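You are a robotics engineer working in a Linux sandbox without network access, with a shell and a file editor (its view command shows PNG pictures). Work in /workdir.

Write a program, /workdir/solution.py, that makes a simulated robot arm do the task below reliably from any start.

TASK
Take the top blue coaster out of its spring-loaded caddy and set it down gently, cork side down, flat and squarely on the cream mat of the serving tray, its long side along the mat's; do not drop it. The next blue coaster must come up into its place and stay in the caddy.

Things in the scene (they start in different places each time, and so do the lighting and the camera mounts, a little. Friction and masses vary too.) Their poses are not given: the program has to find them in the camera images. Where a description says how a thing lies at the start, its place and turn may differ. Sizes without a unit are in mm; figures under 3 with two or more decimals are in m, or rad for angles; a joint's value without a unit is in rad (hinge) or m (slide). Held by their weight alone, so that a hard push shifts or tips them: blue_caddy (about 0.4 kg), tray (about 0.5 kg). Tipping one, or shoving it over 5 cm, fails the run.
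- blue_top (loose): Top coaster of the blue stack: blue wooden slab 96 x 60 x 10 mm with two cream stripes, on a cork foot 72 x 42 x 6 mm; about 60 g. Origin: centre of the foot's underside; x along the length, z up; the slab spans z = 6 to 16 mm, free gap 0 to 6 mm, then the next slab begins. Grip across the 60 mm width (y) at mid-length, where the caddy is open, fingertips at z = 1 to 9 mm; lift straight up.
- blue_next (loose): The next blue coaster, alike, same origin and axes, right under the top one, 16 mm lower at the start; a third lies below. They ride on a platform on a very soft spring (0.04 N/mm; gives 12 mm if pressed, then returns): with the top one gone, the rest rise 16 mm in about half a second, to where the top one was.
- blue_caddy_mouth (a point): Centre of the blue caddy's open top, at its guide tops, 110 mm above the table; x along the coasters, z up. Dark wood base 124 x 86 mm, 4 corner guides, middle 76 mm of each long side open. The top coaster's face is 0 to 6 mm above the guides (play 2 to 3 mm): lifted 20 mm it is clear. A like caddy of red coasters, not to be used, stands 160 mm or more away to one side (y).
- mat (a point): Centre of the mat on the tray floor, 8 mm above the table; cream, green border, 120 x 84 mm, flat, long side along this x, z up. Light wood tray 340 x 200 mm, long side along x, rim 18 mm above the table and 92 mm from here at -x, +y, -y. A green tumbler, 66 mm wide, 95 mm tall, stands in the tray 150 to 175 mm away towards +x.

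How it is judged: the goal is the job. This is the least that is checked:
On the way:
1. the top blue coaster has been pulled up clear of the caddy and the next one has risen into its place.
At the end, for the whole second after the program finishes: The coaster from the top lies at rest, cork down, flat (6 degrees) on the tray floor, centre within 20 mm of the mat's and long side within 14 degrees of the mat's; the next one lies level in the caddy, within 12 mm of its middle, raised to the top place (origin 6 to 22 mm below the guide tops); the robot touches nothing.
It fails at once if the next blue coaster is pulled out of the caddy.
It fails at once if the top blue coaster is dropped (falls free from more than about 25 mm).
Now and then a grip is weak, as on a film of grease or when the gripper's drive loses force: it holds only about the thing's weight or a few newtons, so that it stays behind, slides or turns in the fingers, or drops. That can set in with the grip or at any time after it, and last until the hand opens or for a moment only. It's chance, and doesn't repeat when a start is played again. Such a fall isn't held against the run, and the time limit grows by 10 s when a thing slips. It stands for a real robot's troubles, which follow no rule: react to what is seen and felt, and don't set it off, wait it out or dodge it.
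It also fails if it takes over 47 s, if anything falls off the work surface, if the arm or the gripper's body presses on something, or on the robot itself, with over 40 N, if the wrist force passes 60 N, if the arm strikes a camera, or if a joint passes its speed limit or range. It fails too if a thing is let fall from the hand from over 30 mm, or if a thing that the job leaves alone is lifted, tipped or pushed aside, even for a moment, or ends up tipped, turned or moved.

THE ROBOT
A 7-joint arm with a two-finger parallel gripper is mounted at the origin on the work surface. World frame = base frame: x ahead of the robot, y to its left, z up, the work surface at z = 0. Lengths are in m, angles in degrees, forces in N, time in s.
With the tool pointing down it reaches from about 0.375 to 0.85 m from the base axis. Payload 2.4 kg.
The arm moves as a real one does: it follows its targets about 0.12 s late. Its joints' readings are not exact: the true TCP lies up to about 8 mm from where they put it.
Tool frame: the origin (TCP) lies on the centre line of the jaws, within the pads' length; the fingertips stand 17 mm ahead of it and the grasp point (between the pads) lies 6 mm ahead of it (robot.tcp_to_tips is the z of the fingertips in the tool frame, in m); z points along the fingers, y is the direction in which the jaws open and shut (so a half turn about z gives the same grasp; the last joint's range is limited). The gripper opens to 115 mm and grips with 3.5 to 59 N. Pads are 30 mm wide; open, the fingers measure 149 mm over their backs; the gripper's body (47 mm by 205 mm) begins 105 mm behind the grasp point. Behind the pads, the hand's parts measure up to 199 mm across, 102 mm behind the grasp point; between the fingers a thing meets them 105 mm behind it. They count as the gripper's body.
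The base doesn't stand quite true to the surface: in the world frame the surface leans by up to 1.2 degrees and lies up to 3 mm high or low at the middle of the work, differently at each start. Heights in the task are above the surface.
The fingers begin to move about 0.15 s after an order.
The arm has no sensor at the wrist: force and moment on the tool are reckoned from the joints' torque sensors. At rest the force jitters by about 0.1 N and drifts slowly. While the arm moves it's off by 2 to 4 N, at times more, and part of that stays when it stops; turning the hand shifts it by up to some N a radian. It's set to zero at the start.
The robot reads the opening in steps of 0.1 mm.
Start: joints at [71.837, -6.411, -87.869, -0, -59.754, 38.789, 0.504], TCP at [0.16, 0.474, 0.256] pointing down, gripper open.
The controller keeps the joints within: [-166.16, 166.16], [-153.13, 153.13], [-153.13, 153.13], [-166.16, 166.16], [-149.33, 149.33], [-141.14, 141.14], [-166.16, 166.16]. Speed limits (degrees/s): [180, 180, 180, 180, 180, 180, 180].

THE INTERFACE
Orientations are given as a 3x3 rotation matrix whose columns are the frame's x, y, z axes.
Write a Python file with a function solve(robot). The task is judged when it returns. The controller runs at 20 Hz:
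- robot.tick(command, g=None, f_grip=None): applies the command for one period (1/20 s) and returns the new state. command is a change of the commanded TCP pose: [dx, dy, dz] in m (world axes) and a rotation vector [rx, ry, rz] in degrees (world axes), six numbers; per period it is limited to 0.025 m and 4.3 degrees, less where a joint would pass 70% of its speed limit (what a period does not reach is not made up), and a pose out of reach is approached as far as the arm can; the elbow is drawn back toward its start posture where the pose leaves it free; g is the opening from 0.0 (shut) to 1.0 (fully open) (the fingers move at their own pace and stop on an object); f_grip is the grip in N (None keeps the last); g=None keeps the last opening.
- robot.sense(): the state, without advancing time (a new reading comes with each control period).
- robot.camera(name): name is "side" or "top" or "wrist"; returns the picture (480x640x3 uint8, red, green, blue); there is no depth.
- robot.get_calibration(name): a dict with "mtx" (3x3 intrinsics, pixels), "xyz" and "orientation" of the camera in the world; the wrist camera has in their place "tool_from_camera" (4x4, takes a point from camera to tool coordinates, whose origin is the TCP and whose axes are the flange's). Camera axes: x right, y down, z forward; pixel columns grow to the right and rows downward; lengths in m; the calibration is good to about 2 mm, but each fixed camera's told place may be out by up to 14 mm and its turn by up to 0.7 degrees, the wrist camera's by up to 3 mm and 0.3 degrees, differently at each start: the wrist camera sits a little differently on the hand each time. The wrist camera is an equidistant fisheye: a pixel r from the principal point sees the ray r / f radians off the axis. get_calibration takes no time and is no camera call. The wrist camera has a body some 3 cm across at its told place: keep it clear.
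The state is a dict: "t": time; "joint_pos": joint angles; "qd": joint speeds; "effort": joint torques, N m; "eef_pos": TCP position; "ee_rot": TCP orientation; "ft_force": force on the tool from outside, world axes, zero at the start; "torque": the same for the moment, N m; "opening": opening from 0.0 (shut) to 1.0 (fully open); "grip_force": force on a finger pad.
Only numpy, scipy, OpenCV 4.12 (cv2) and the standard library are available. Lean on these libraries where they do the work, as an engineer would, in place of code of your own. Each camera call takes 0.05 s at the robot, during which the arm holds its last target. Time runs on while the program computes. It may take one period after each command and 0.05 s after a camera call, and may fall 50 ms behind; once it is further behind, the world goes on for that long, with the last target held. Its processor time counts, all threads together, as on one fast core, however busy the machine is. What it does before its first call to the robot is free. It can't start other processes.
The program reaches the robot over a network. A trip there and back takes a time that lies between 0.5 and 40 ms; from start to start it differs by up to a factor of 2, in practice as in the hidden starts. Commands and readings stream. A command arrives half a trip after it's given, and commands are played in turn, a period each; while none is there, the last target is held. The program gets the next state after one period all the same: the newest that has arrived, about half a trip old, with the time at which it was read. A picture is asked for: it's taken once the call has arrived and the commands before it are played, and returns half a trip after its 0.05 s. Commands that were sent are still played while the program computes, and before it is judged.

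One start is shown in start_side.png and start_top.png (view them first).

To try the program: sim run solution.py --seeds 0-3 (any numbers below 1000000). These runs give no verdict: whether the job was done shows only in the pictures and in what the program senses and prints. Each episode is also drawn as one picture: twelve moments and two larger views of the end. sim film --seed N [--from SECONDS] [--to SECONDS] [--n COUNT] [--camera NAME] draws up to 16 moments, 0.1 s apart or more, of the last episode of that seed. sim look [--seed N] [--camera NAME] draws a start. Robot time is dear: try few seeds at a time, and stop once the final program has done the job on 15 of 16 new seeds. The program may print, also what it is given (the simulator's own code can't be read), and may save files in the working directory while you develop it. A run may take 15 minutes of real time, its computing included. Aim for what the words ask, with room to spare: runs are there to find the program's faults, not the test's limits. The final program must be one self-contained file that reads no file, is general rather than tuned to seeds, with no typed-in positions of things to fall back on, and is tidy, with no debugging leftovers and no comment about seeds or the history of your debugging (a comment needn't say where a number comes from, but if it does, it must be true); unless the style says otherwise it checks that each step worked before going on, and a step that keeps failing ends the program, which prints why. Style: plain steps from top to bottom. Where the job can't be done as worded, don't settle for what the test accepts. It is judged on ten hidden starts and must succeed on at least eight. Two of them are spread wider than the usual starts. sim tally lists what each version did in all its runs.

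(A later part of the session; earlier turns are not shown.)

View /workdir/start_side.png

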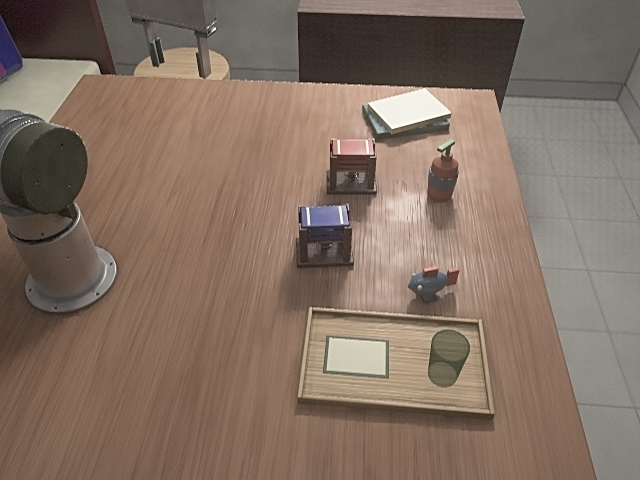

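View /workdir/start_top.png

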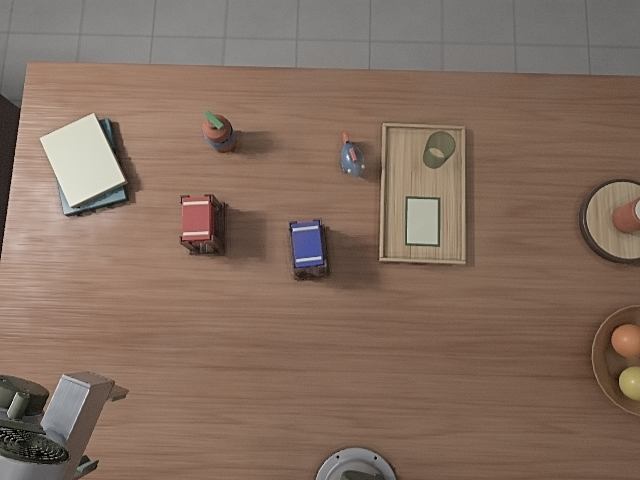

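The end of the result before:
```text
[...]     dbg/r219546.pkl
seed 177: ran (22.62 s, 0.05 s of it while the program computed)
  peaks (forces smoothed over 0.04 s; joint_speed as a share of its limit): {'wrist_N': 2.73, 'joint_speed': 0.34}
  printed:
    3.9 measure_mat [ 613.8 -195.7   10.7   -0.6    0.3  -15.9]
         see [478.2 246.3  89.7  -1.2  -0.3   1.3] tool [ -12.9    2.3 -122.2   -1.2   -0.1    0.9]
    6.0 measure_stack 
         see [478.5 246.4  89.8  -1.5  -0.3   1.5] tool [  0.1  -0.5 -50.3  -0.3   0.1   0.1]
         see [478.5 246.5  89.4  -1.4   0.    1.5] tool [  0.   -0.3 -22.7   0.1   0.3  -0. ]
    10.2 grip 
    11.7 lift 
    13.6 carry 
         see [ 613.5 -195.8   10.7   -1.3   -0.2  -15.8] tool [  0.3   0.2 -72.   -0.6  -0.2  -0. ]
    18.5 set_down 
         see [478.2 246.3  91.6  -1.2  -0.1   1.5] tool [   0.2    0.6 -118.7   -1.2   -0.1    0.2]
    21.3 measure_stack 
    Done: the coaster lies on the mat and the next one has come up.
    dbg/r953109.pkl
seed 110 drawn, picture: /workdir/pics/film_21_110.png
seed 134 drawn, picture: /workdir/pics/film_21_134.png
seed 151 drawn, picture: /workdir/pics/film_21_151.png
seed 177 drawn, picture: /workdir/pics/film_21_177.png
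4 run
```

```bash
cd /workdir; python3 - <<'E'
import pickle
for f in (62276,147262,219546,953109):
    log,p=pickle.load(open(f'dbg/r{f}.pkl','rb'))
    for i in range(1,len(log)):
        if log[i-1][0]=='grip' and log[i][0]!='grip':
            print(f,log[i][0],' '.join('%.1f/%.0f'%(l[2]['opening']*115,l[2]['grip_force'])+('|' if k==10 else '') for k,l in enumerate(log[i-11:i+5])))
E
```

```text
62276 find_again 78.0/0 75.3/0 70.3/0 64.5/0 59.7/8 59.7/8 59.2/30 59.2/30 59.3/22 59.7/4 59.7/3| 59.7/3 59.7/3 59.7/3 62.5/0 67.4/0
62276 lift 78.0/0 75.3/0 70.3/0 64.5/0 59.7/8 59.7/8 59.2/30 59.2/30 59.2/30 59.2/30 59.2/30| 59.2/30 59.2/30 59.2/30 59.2/30 59.2/30
147262 find_again 78.0/0 75.3/0 70.3/0 64.5/0 59.7/8 59.7/8 59.2/30 59.2/30 59.5/13 59.7/4 59.7/3| 59.7/3 59.7/3 59.7/3 62.5/0 67.4/0
147262 lift 78.0/0 75.3/0 70.3/0 64.5/0 59.7/8 59.7/8 59.2/30 59.2/30 59.2/30 59.2/30 59.2/30| 59.2/30 59.2/30 59.2/30 59.2/30 59.2/30
219546 find_again 78.0/0 75.3/0 70.3/0 64.5/0 59.7/8 59.7/8 59.2/30 59.2/30 59.5/13 59.7/5 59.7/4| 59.7/4 59.7/4 59.7/4 62.5/0 67.4/0
219546 lift 78.0/0 75.3/0 70.3/0 64.5/0 59.7/8 59.6/8 59.2/30 59.2/30 59.2/30 59.2/30 59.2/30| 59.2/30 59.2/30 59.2/30 59.2/30 59.2/30
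953109 lift 78.0/0 75.3/0 70.3/0 64.5/0 59.7/8 59.6/8 59.2/30 59.2/30 59.2/30 59.2/30 59.2/30| 59.2/30 59.2/30 59.2/30 59.2/30 59.2/30
```

```bash
cd /workdir; sim run solution.py --seeds 5000-5007
```

```text
seed 5000: ran (26.02 s)
  peaks (forces smoothed over 0.04 s; joint_speed as a share of its limit): {'wrist_N': 3.73, 'joint_speed': 0.47}
  printed:
    Done: the coaster lies on the mat and the next one has come up.
seed 5001: ran (21.87 s)
  peaks (forces smoothed over 0.04 s; joint_speed as a share of its limit): {'wrist_N': 3.25, 'joint_speed': 0.34}
  printed:
    Done: the coaster lies on the mat and the next one has come up.
seed 5002: ran (21.62 s)
  peaks (forces smoothed over 0.04 s; joint_speed as a share of its limit): {'wrist_N': 5.11, 'joint_speed': 0.43}
  printed:
    Done: the coaster lies on the mat and the next one has come up.
seed 5003: ran (20.72 s)
  peaks (forces smoothed over 0.04 s; joint_speed as a share of its limit): {'wrist_N': 2.81, 'joint_speed': 0.37}
  printed:
    Done: the coaster lies on the mat and the next one has come up.
seed 5004: ran (23.82 s)
  peaks (forces smoothed over 0.04 s; joint_speed as a share of its limit): {'wrist_N': 2.42, 'joint_speed': 0.43}
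  printed:
    Done: the coaster lies on the mat and the next one has come up.
seed 5005: ran (26.37 s)
  peaks (forces smoothed over 0.04 s; joint_speed as a share of its limit): {'wrist_N': 3.74, 'joint_speed': 0.41}
  printed:
    Done: the coaster lies on the mat and the next one has come up.
seed 5006: ran (23.62 s)
  peaks (forces smoothed over 0.04 s; joint_speed as a share of its limit): {'wrist_N': 3.09, 'joint_speed': 0.53}
  printed:
    Done: the coaster lies on the mat and the next one has come up.
seed 5007: ran (23.57 s)
  peaks (forces smoothed over 0.04 s; joint_speed as a share of its limit): {'wrist_N': 4.06, 'joint_speed': 0.36}
  printed:
    Done: the coaster lies on the mat and the next one has come up.
seed 5000 drawn, picture: /workdir/pics/film_29_5000.png
seed 5001 drawn, picture: /workdir/pics/film_29_5001.png
seed 5002 drawn, picture: /workdir/pics/film_29_5002.png
seed 5003 drawn, picture: /workdir/pics/film_29_5003.png
seed 5004 drawn, picture: /workdir/pics/film_29_5004.png
seed 5005 drawn, picture: /workdir/pics/film_29_5005.png
seed 5006 drawn, picture: /workdir/pics/film_29_5006.png
seed 5007 drawn, picture: /workdir/pics/film_29_5007.png
8 run
```

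```bash
cd /workdir; sim run solution.py --seeds 5008-5015 | grep -v drawn; python3 - <<'E'
import cv2,glob,numpy as np
I=[]
for s in range(5000,5016):
    im=cv2.imread(sorted(glob.glob(f'pics/film_*_{s}.png'))[-1])[675:]
    im=np.hstack([im[60:400,220:380],im[60:400,760:1150]]).copy()
    cv2.putText(im,str(s),(5,20),0,.7,(0,255,255),2);I.append(im)
cv2.imwrite('m.png',np.vstack([np.hstack(I[i:i+4]) for i in range(0,16,4)]))
E
```

View /workdir/m.png

```text
seed 5008: ran (19.72 s)
  peaks (forces smoothed over 0.04 s; joint_speed as a share of its limit): {'wrist_N': 3.1, 'joint_speed': 0.36}
  printed:
    Done: the coaster lies on the mat and the next one has come up.
seed 5009: ran (24.52 s)
  peaks (forces smoothed over 0.04 s; joint_speed as a share of its limit): {'wrist_N': 3.31, 'joint_speed': 0.48}
  printed:
    Done: the coaster lies on the mat and the next one has come up.
seed 5010: ran (20.92 s)
  peaks (forces smoothed over 0.04 s; joint_speed as a share of its limit): {'wrist_N': 3.11, 'joint_speed': 0.45}
  printed:
    Done: the coaster lies on the mat and the next one has come up.
seed 5011: ran (20.57 s)
  peaks (forces smoothed over 0.04 s; joint_speed as a share of its limit): {'wrist_N': 2.43, 'joint_speed': 0.34}
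  printed:
    Done: the coaster lies on the mat and the next one has come up.
seed 5012: ran (22.82 s)
  peaks (forces smoothed over 0.04 s; joint_speed as a share of its limit): {'wrist_N': 3.61, 'joint_speed': 0.38}
  printed:
    Done: the coaster lies on the mat and the next one has come up.
seed 5013: ran (25.17 s)
  peaks (forces smoothed over 0.04 s; joint_speed as a share of its limit): {'wrist_N': 2.58, 'joint_speed': 0.44}
  printed:
    Done: the coaster lies on the mat and the next one has come up.
seed 5014: ran (20.77 s)
  peaks (forces smoothed over 0.04 s; joint_speed as a share of its limit): {'wrist_N': 3.04, 'joint_speed': 0.4}
  printed:
    Done: the coaster lies on the mat and the next one has come up.
seed 5015: ran (24.77 s)
  peaks (forces smoothed over 0.04 s; joint_speed as a share of its limit): {'wrist_N': 4.94, 'joint_speed': 0.44}
  printed:
    Done: the coaster lies on the mat and the next one has come up.
8 run
```

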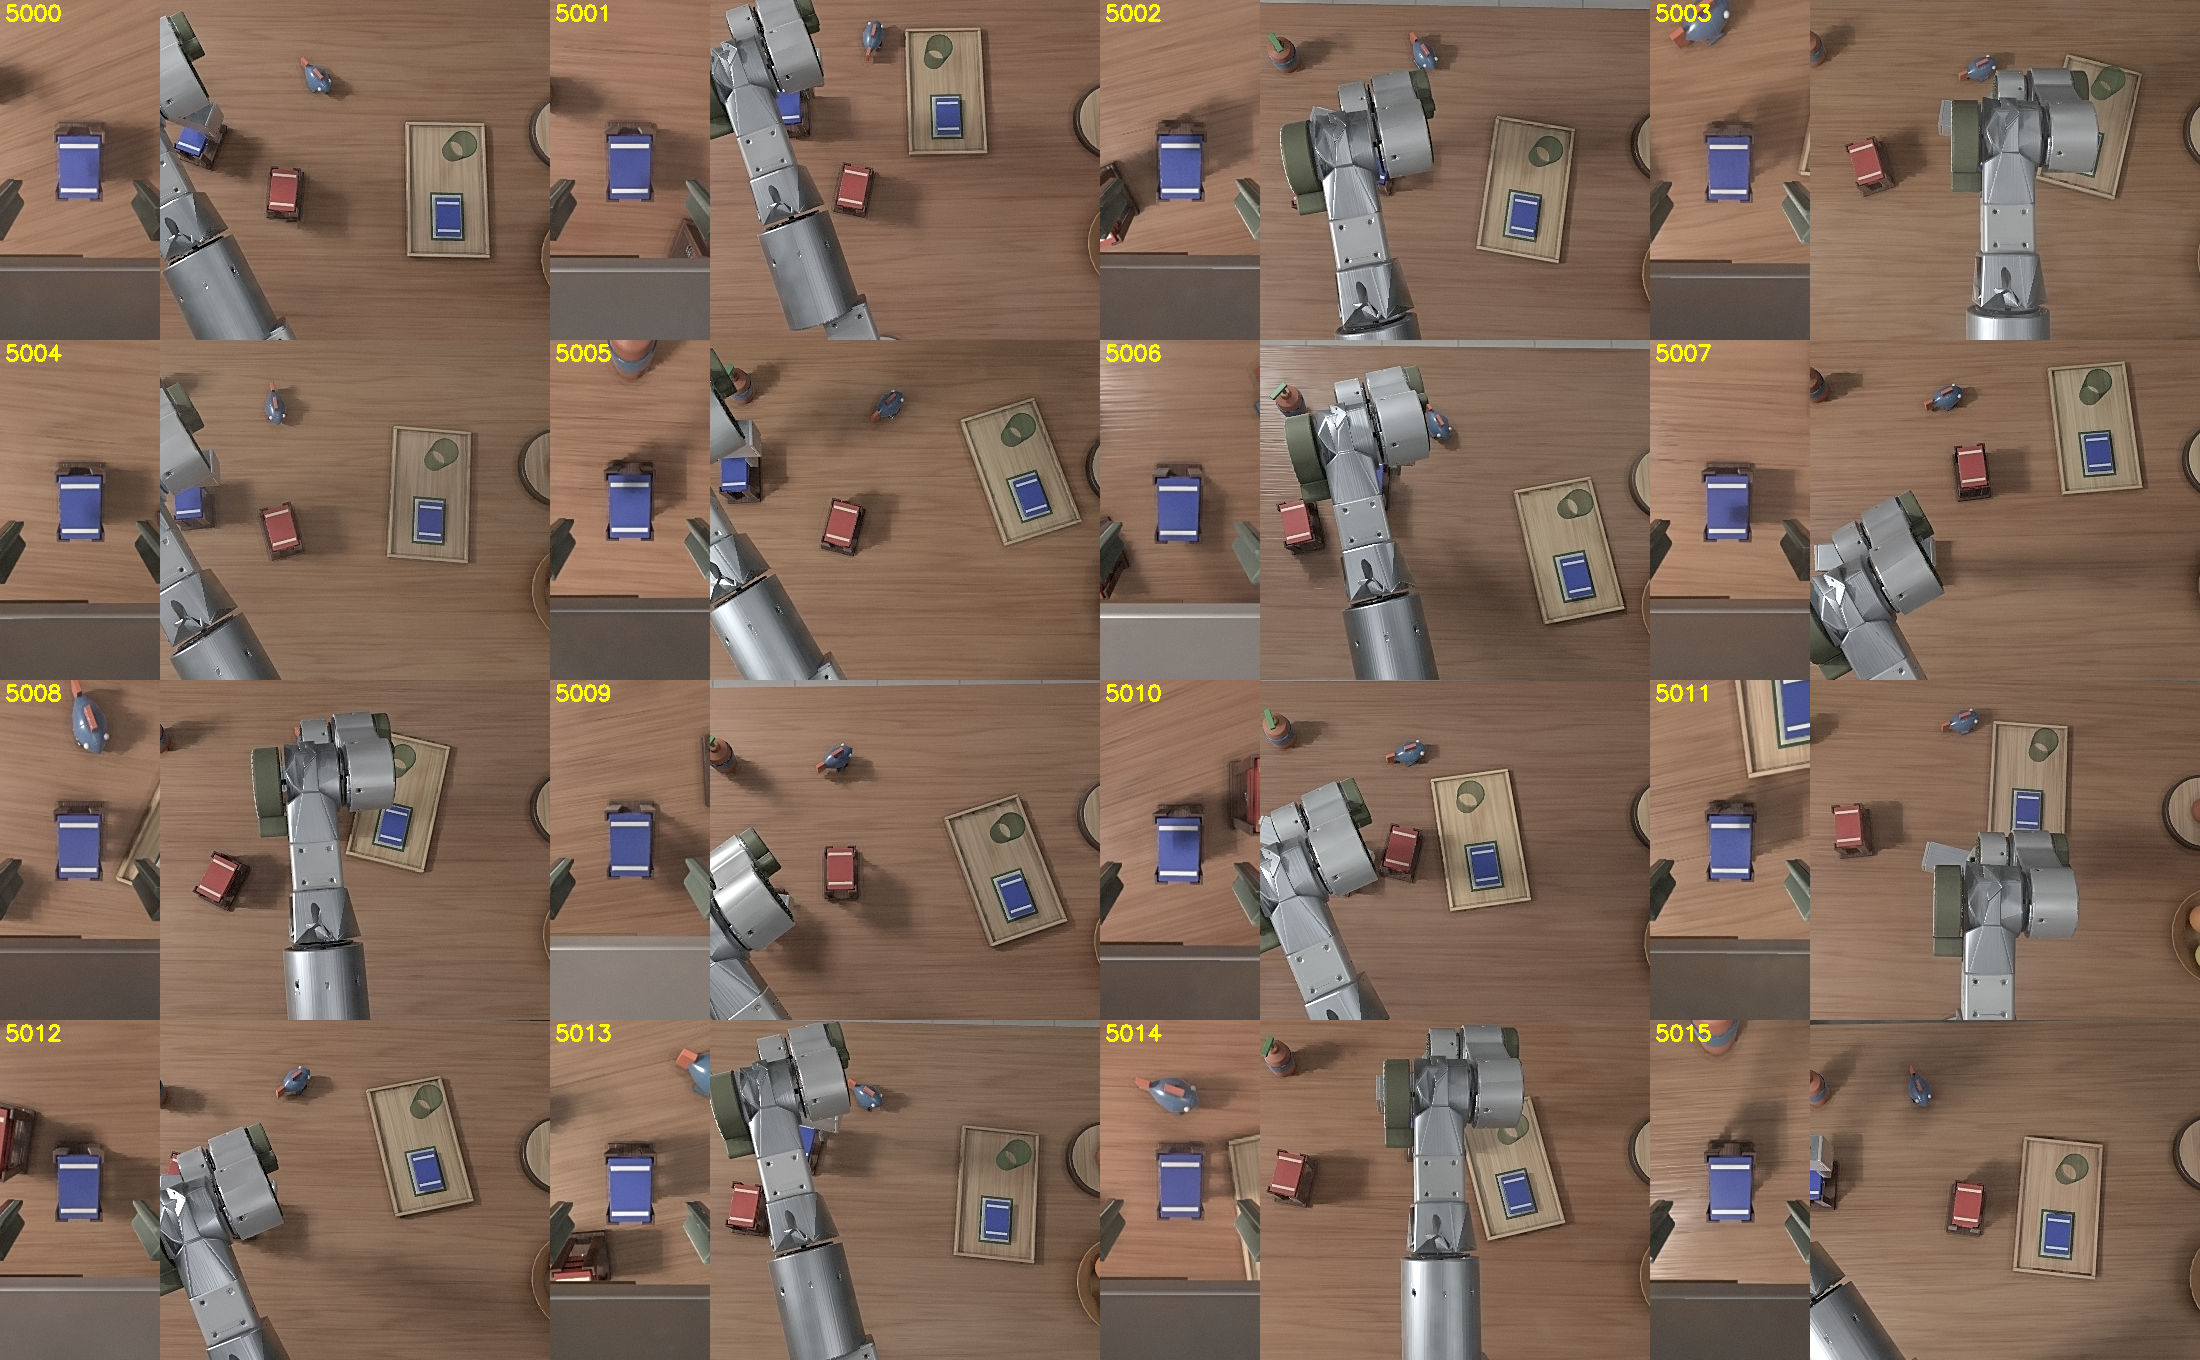

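View /workdir/pics/film_29_5003.png

```bash
cd /workdir; mv p0.py p1.py t[1-7].py vis.py hooks.py inj.py dev.py m.png dbg/; sim tally; grep -n -i -E 'seed|open\(|pickle|print' solution.py; wc -l solution.py
```

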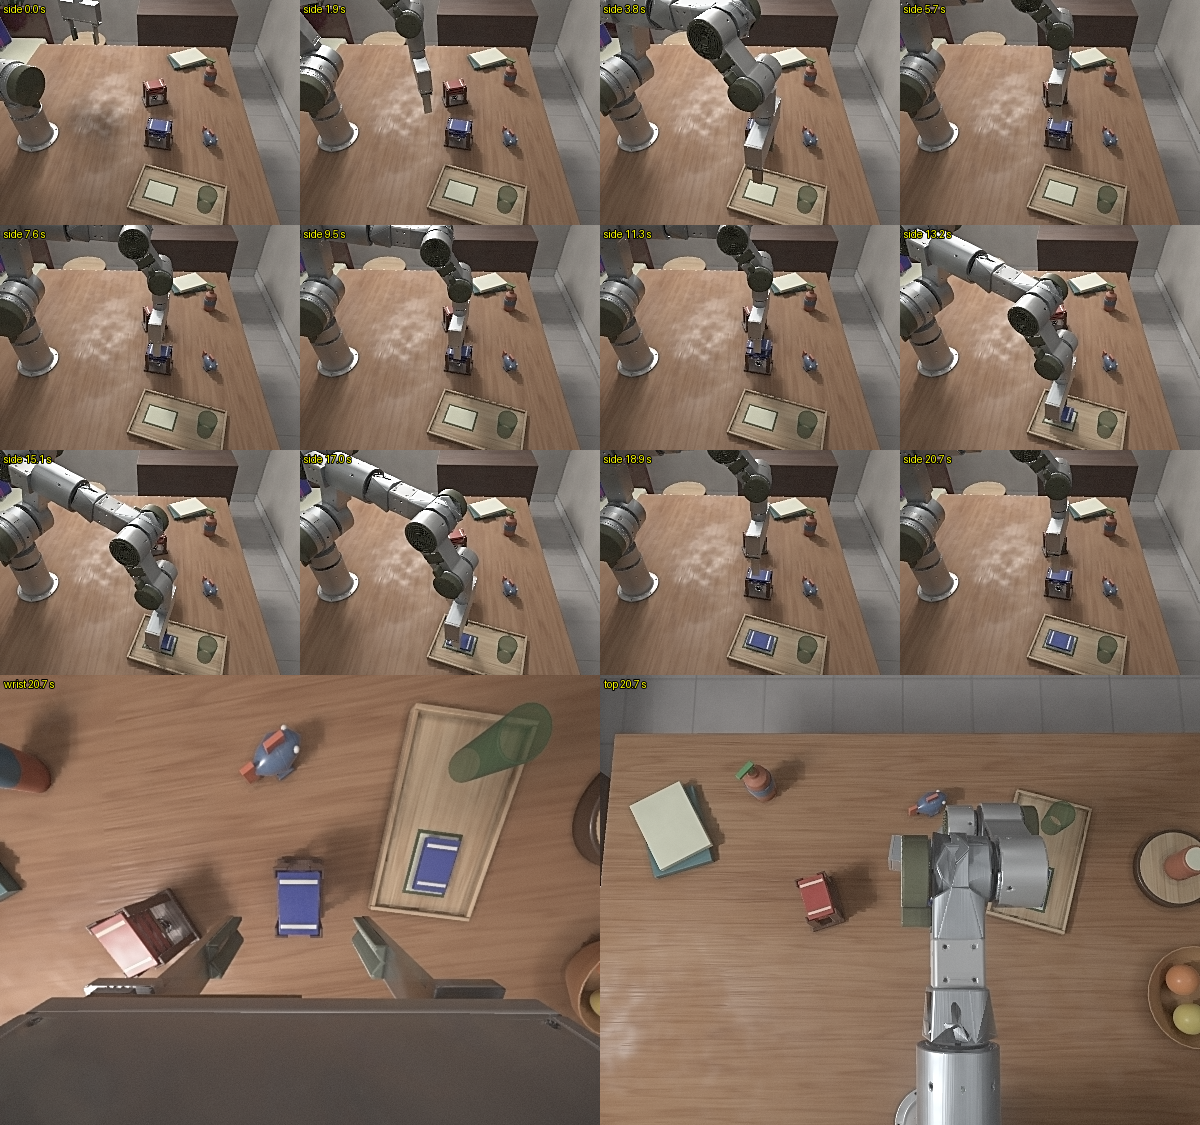

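```text
version 1, p0.py: 1 runs, on seeds 2; peak wrist force 1 N, highest fall 0 mm, largest shift of a thing to be left alone 0 mm
version 2, p1.py: 2 runs, on seeds 1-2; peak wrist force 3 N, highest fall 0 mm, largest shift of a thing to be left alone 0 mm
version 3, dev.py: 4 runs, on seeds 0-3; peak wrist force 5 N, highest fall 0 mm, largest shift of a thing to be left alone 18 mm
version 4, dev.py: 5 runs, on seeds 4-8; peak wrist force 24 N, highest fall 104 mm, largest shift of a thing to be left alone 19 mm
version 5, dev.py: 5 runs, on seeds 4,6,9-11; peak wrist force 5 N, highest fall 103 mm, largest shift of a thing to be left alone 19 mm
version 6, dev.py: 4 runs, on seeds 110,134,151,177; peak wrist force 4 N, highest fall 0 mm, largest shift of a thing to be left alone 19 mm
version 7, solution.py as it stands: 16 runs, on seeds 5000-5015; peak wrist force 5 N, highest fall 0 mm, largest shift of a thing to be left alone 19 mm
640:            print(f"Try {attempt}: {trouble}.")
657:        print("Done: the coaster lies on the mat and the next one has come up.")
659:        print(f"Stopped: {reason}.")
659 solution.py
```

```bash
cd /workdir; python3 - <<'E'
import cv2,glob,numpy as np
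I=[]
for s in range(5000,5016):
    im=cv2.imread(sorted(glob.glob(f'pics/film_*_{s}.png'))[-1])
    a,b=im[:225,:300],im[450:675,900:1200]
    d=abs(a.astype(float)*b.mean()/a.mean()-b).max(2)>28
    o=b.copy();o[d]=(0,255,255);I.append(cv2.resize(o,None,fx=1.6,fy=1.6))
cv2.imwrite('dbg/m.png',np.vstack([np.hstack(I[i:i+4]) for i in range(0,16,4)]))
E
```

View /workdir/dbg/m.png

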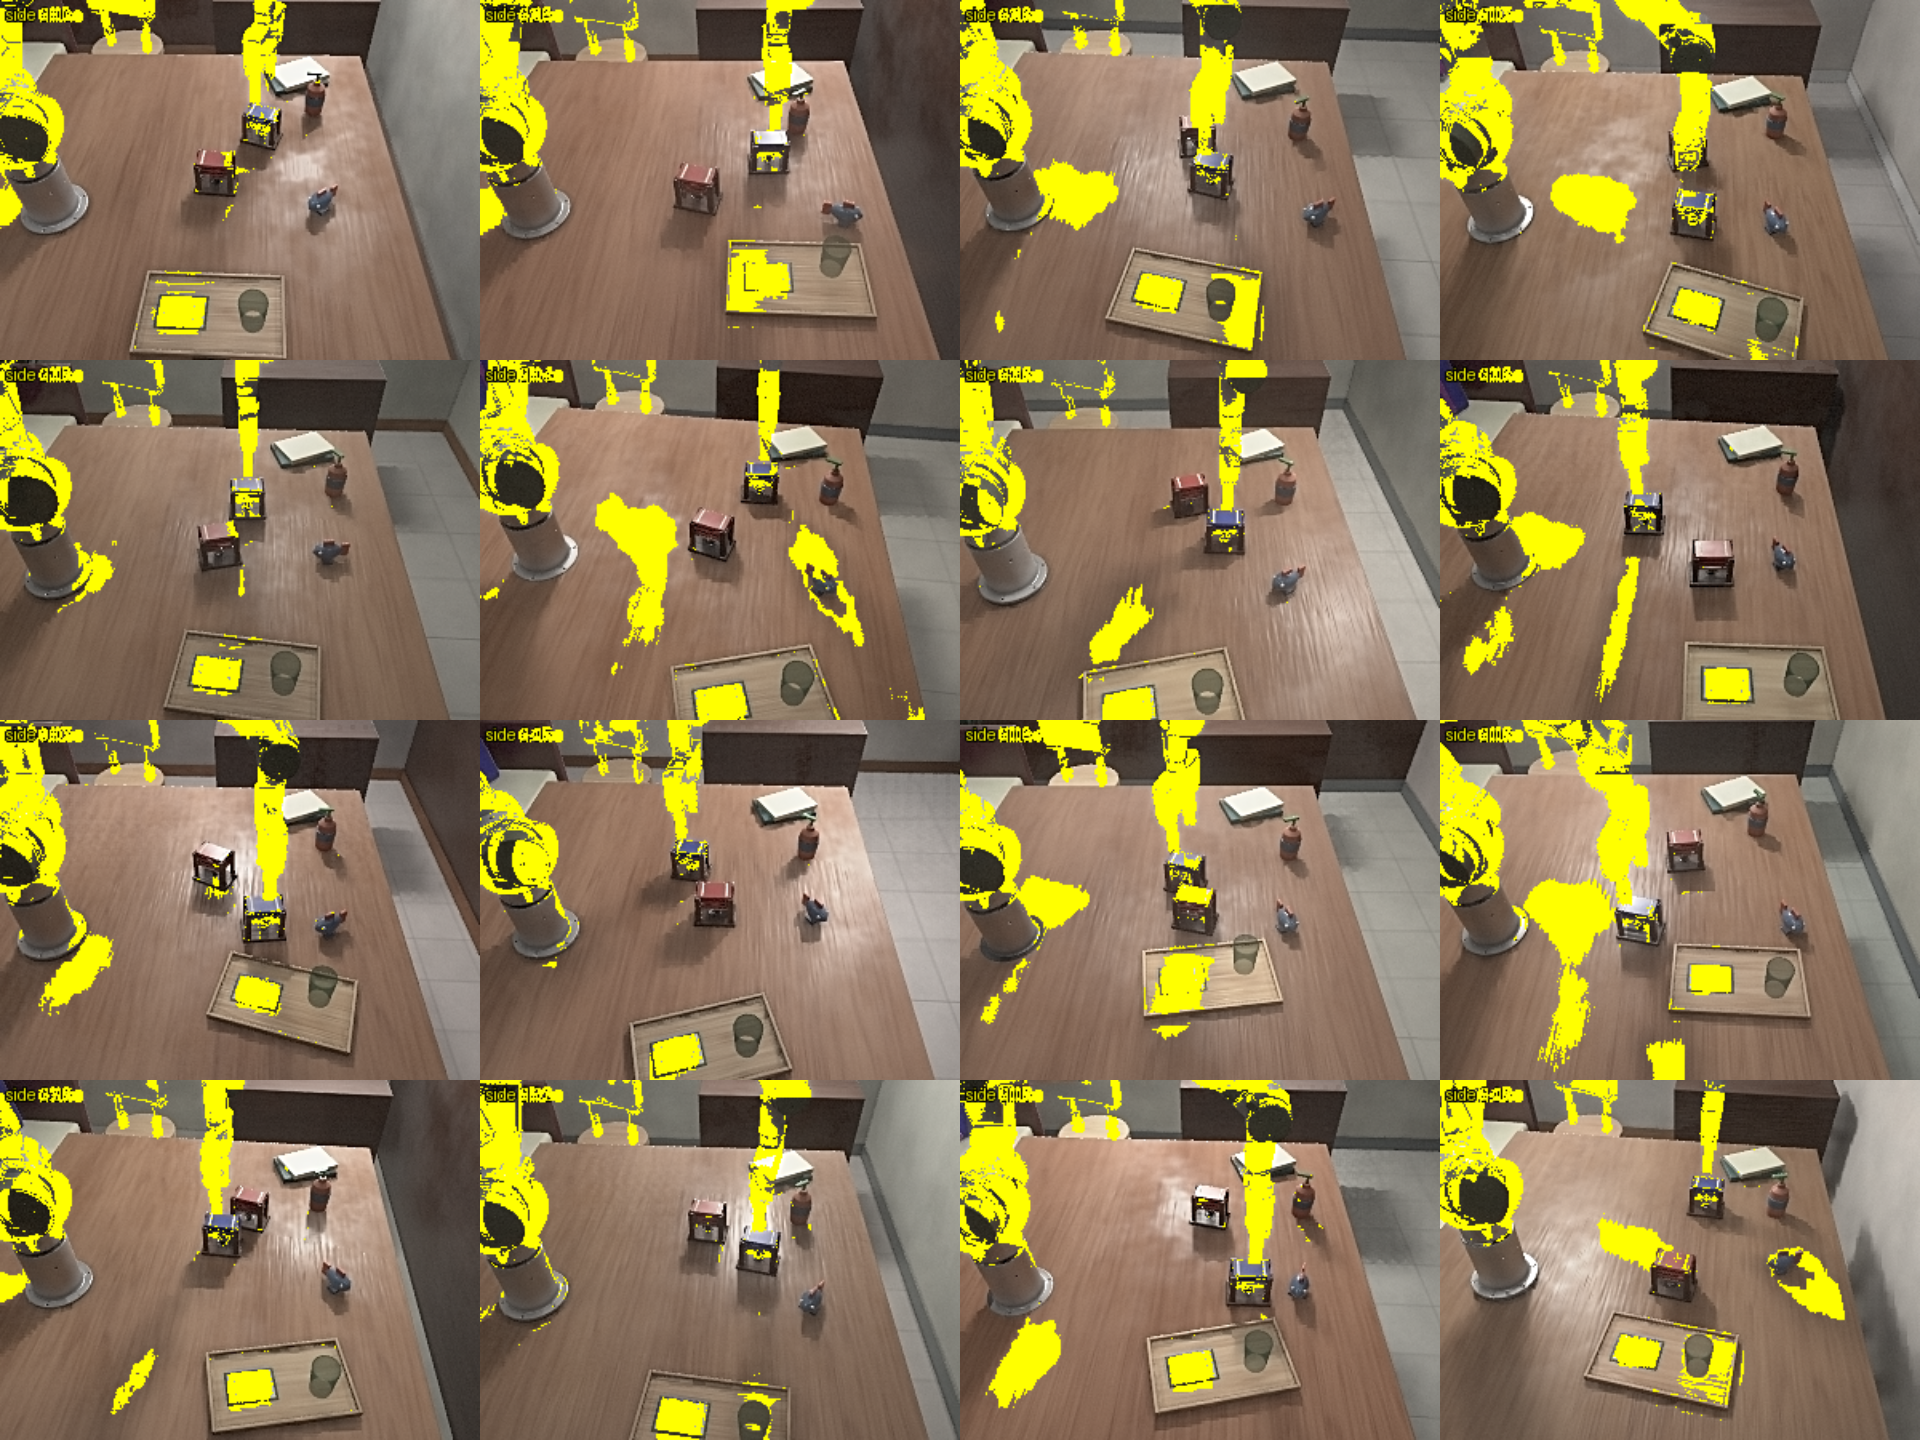

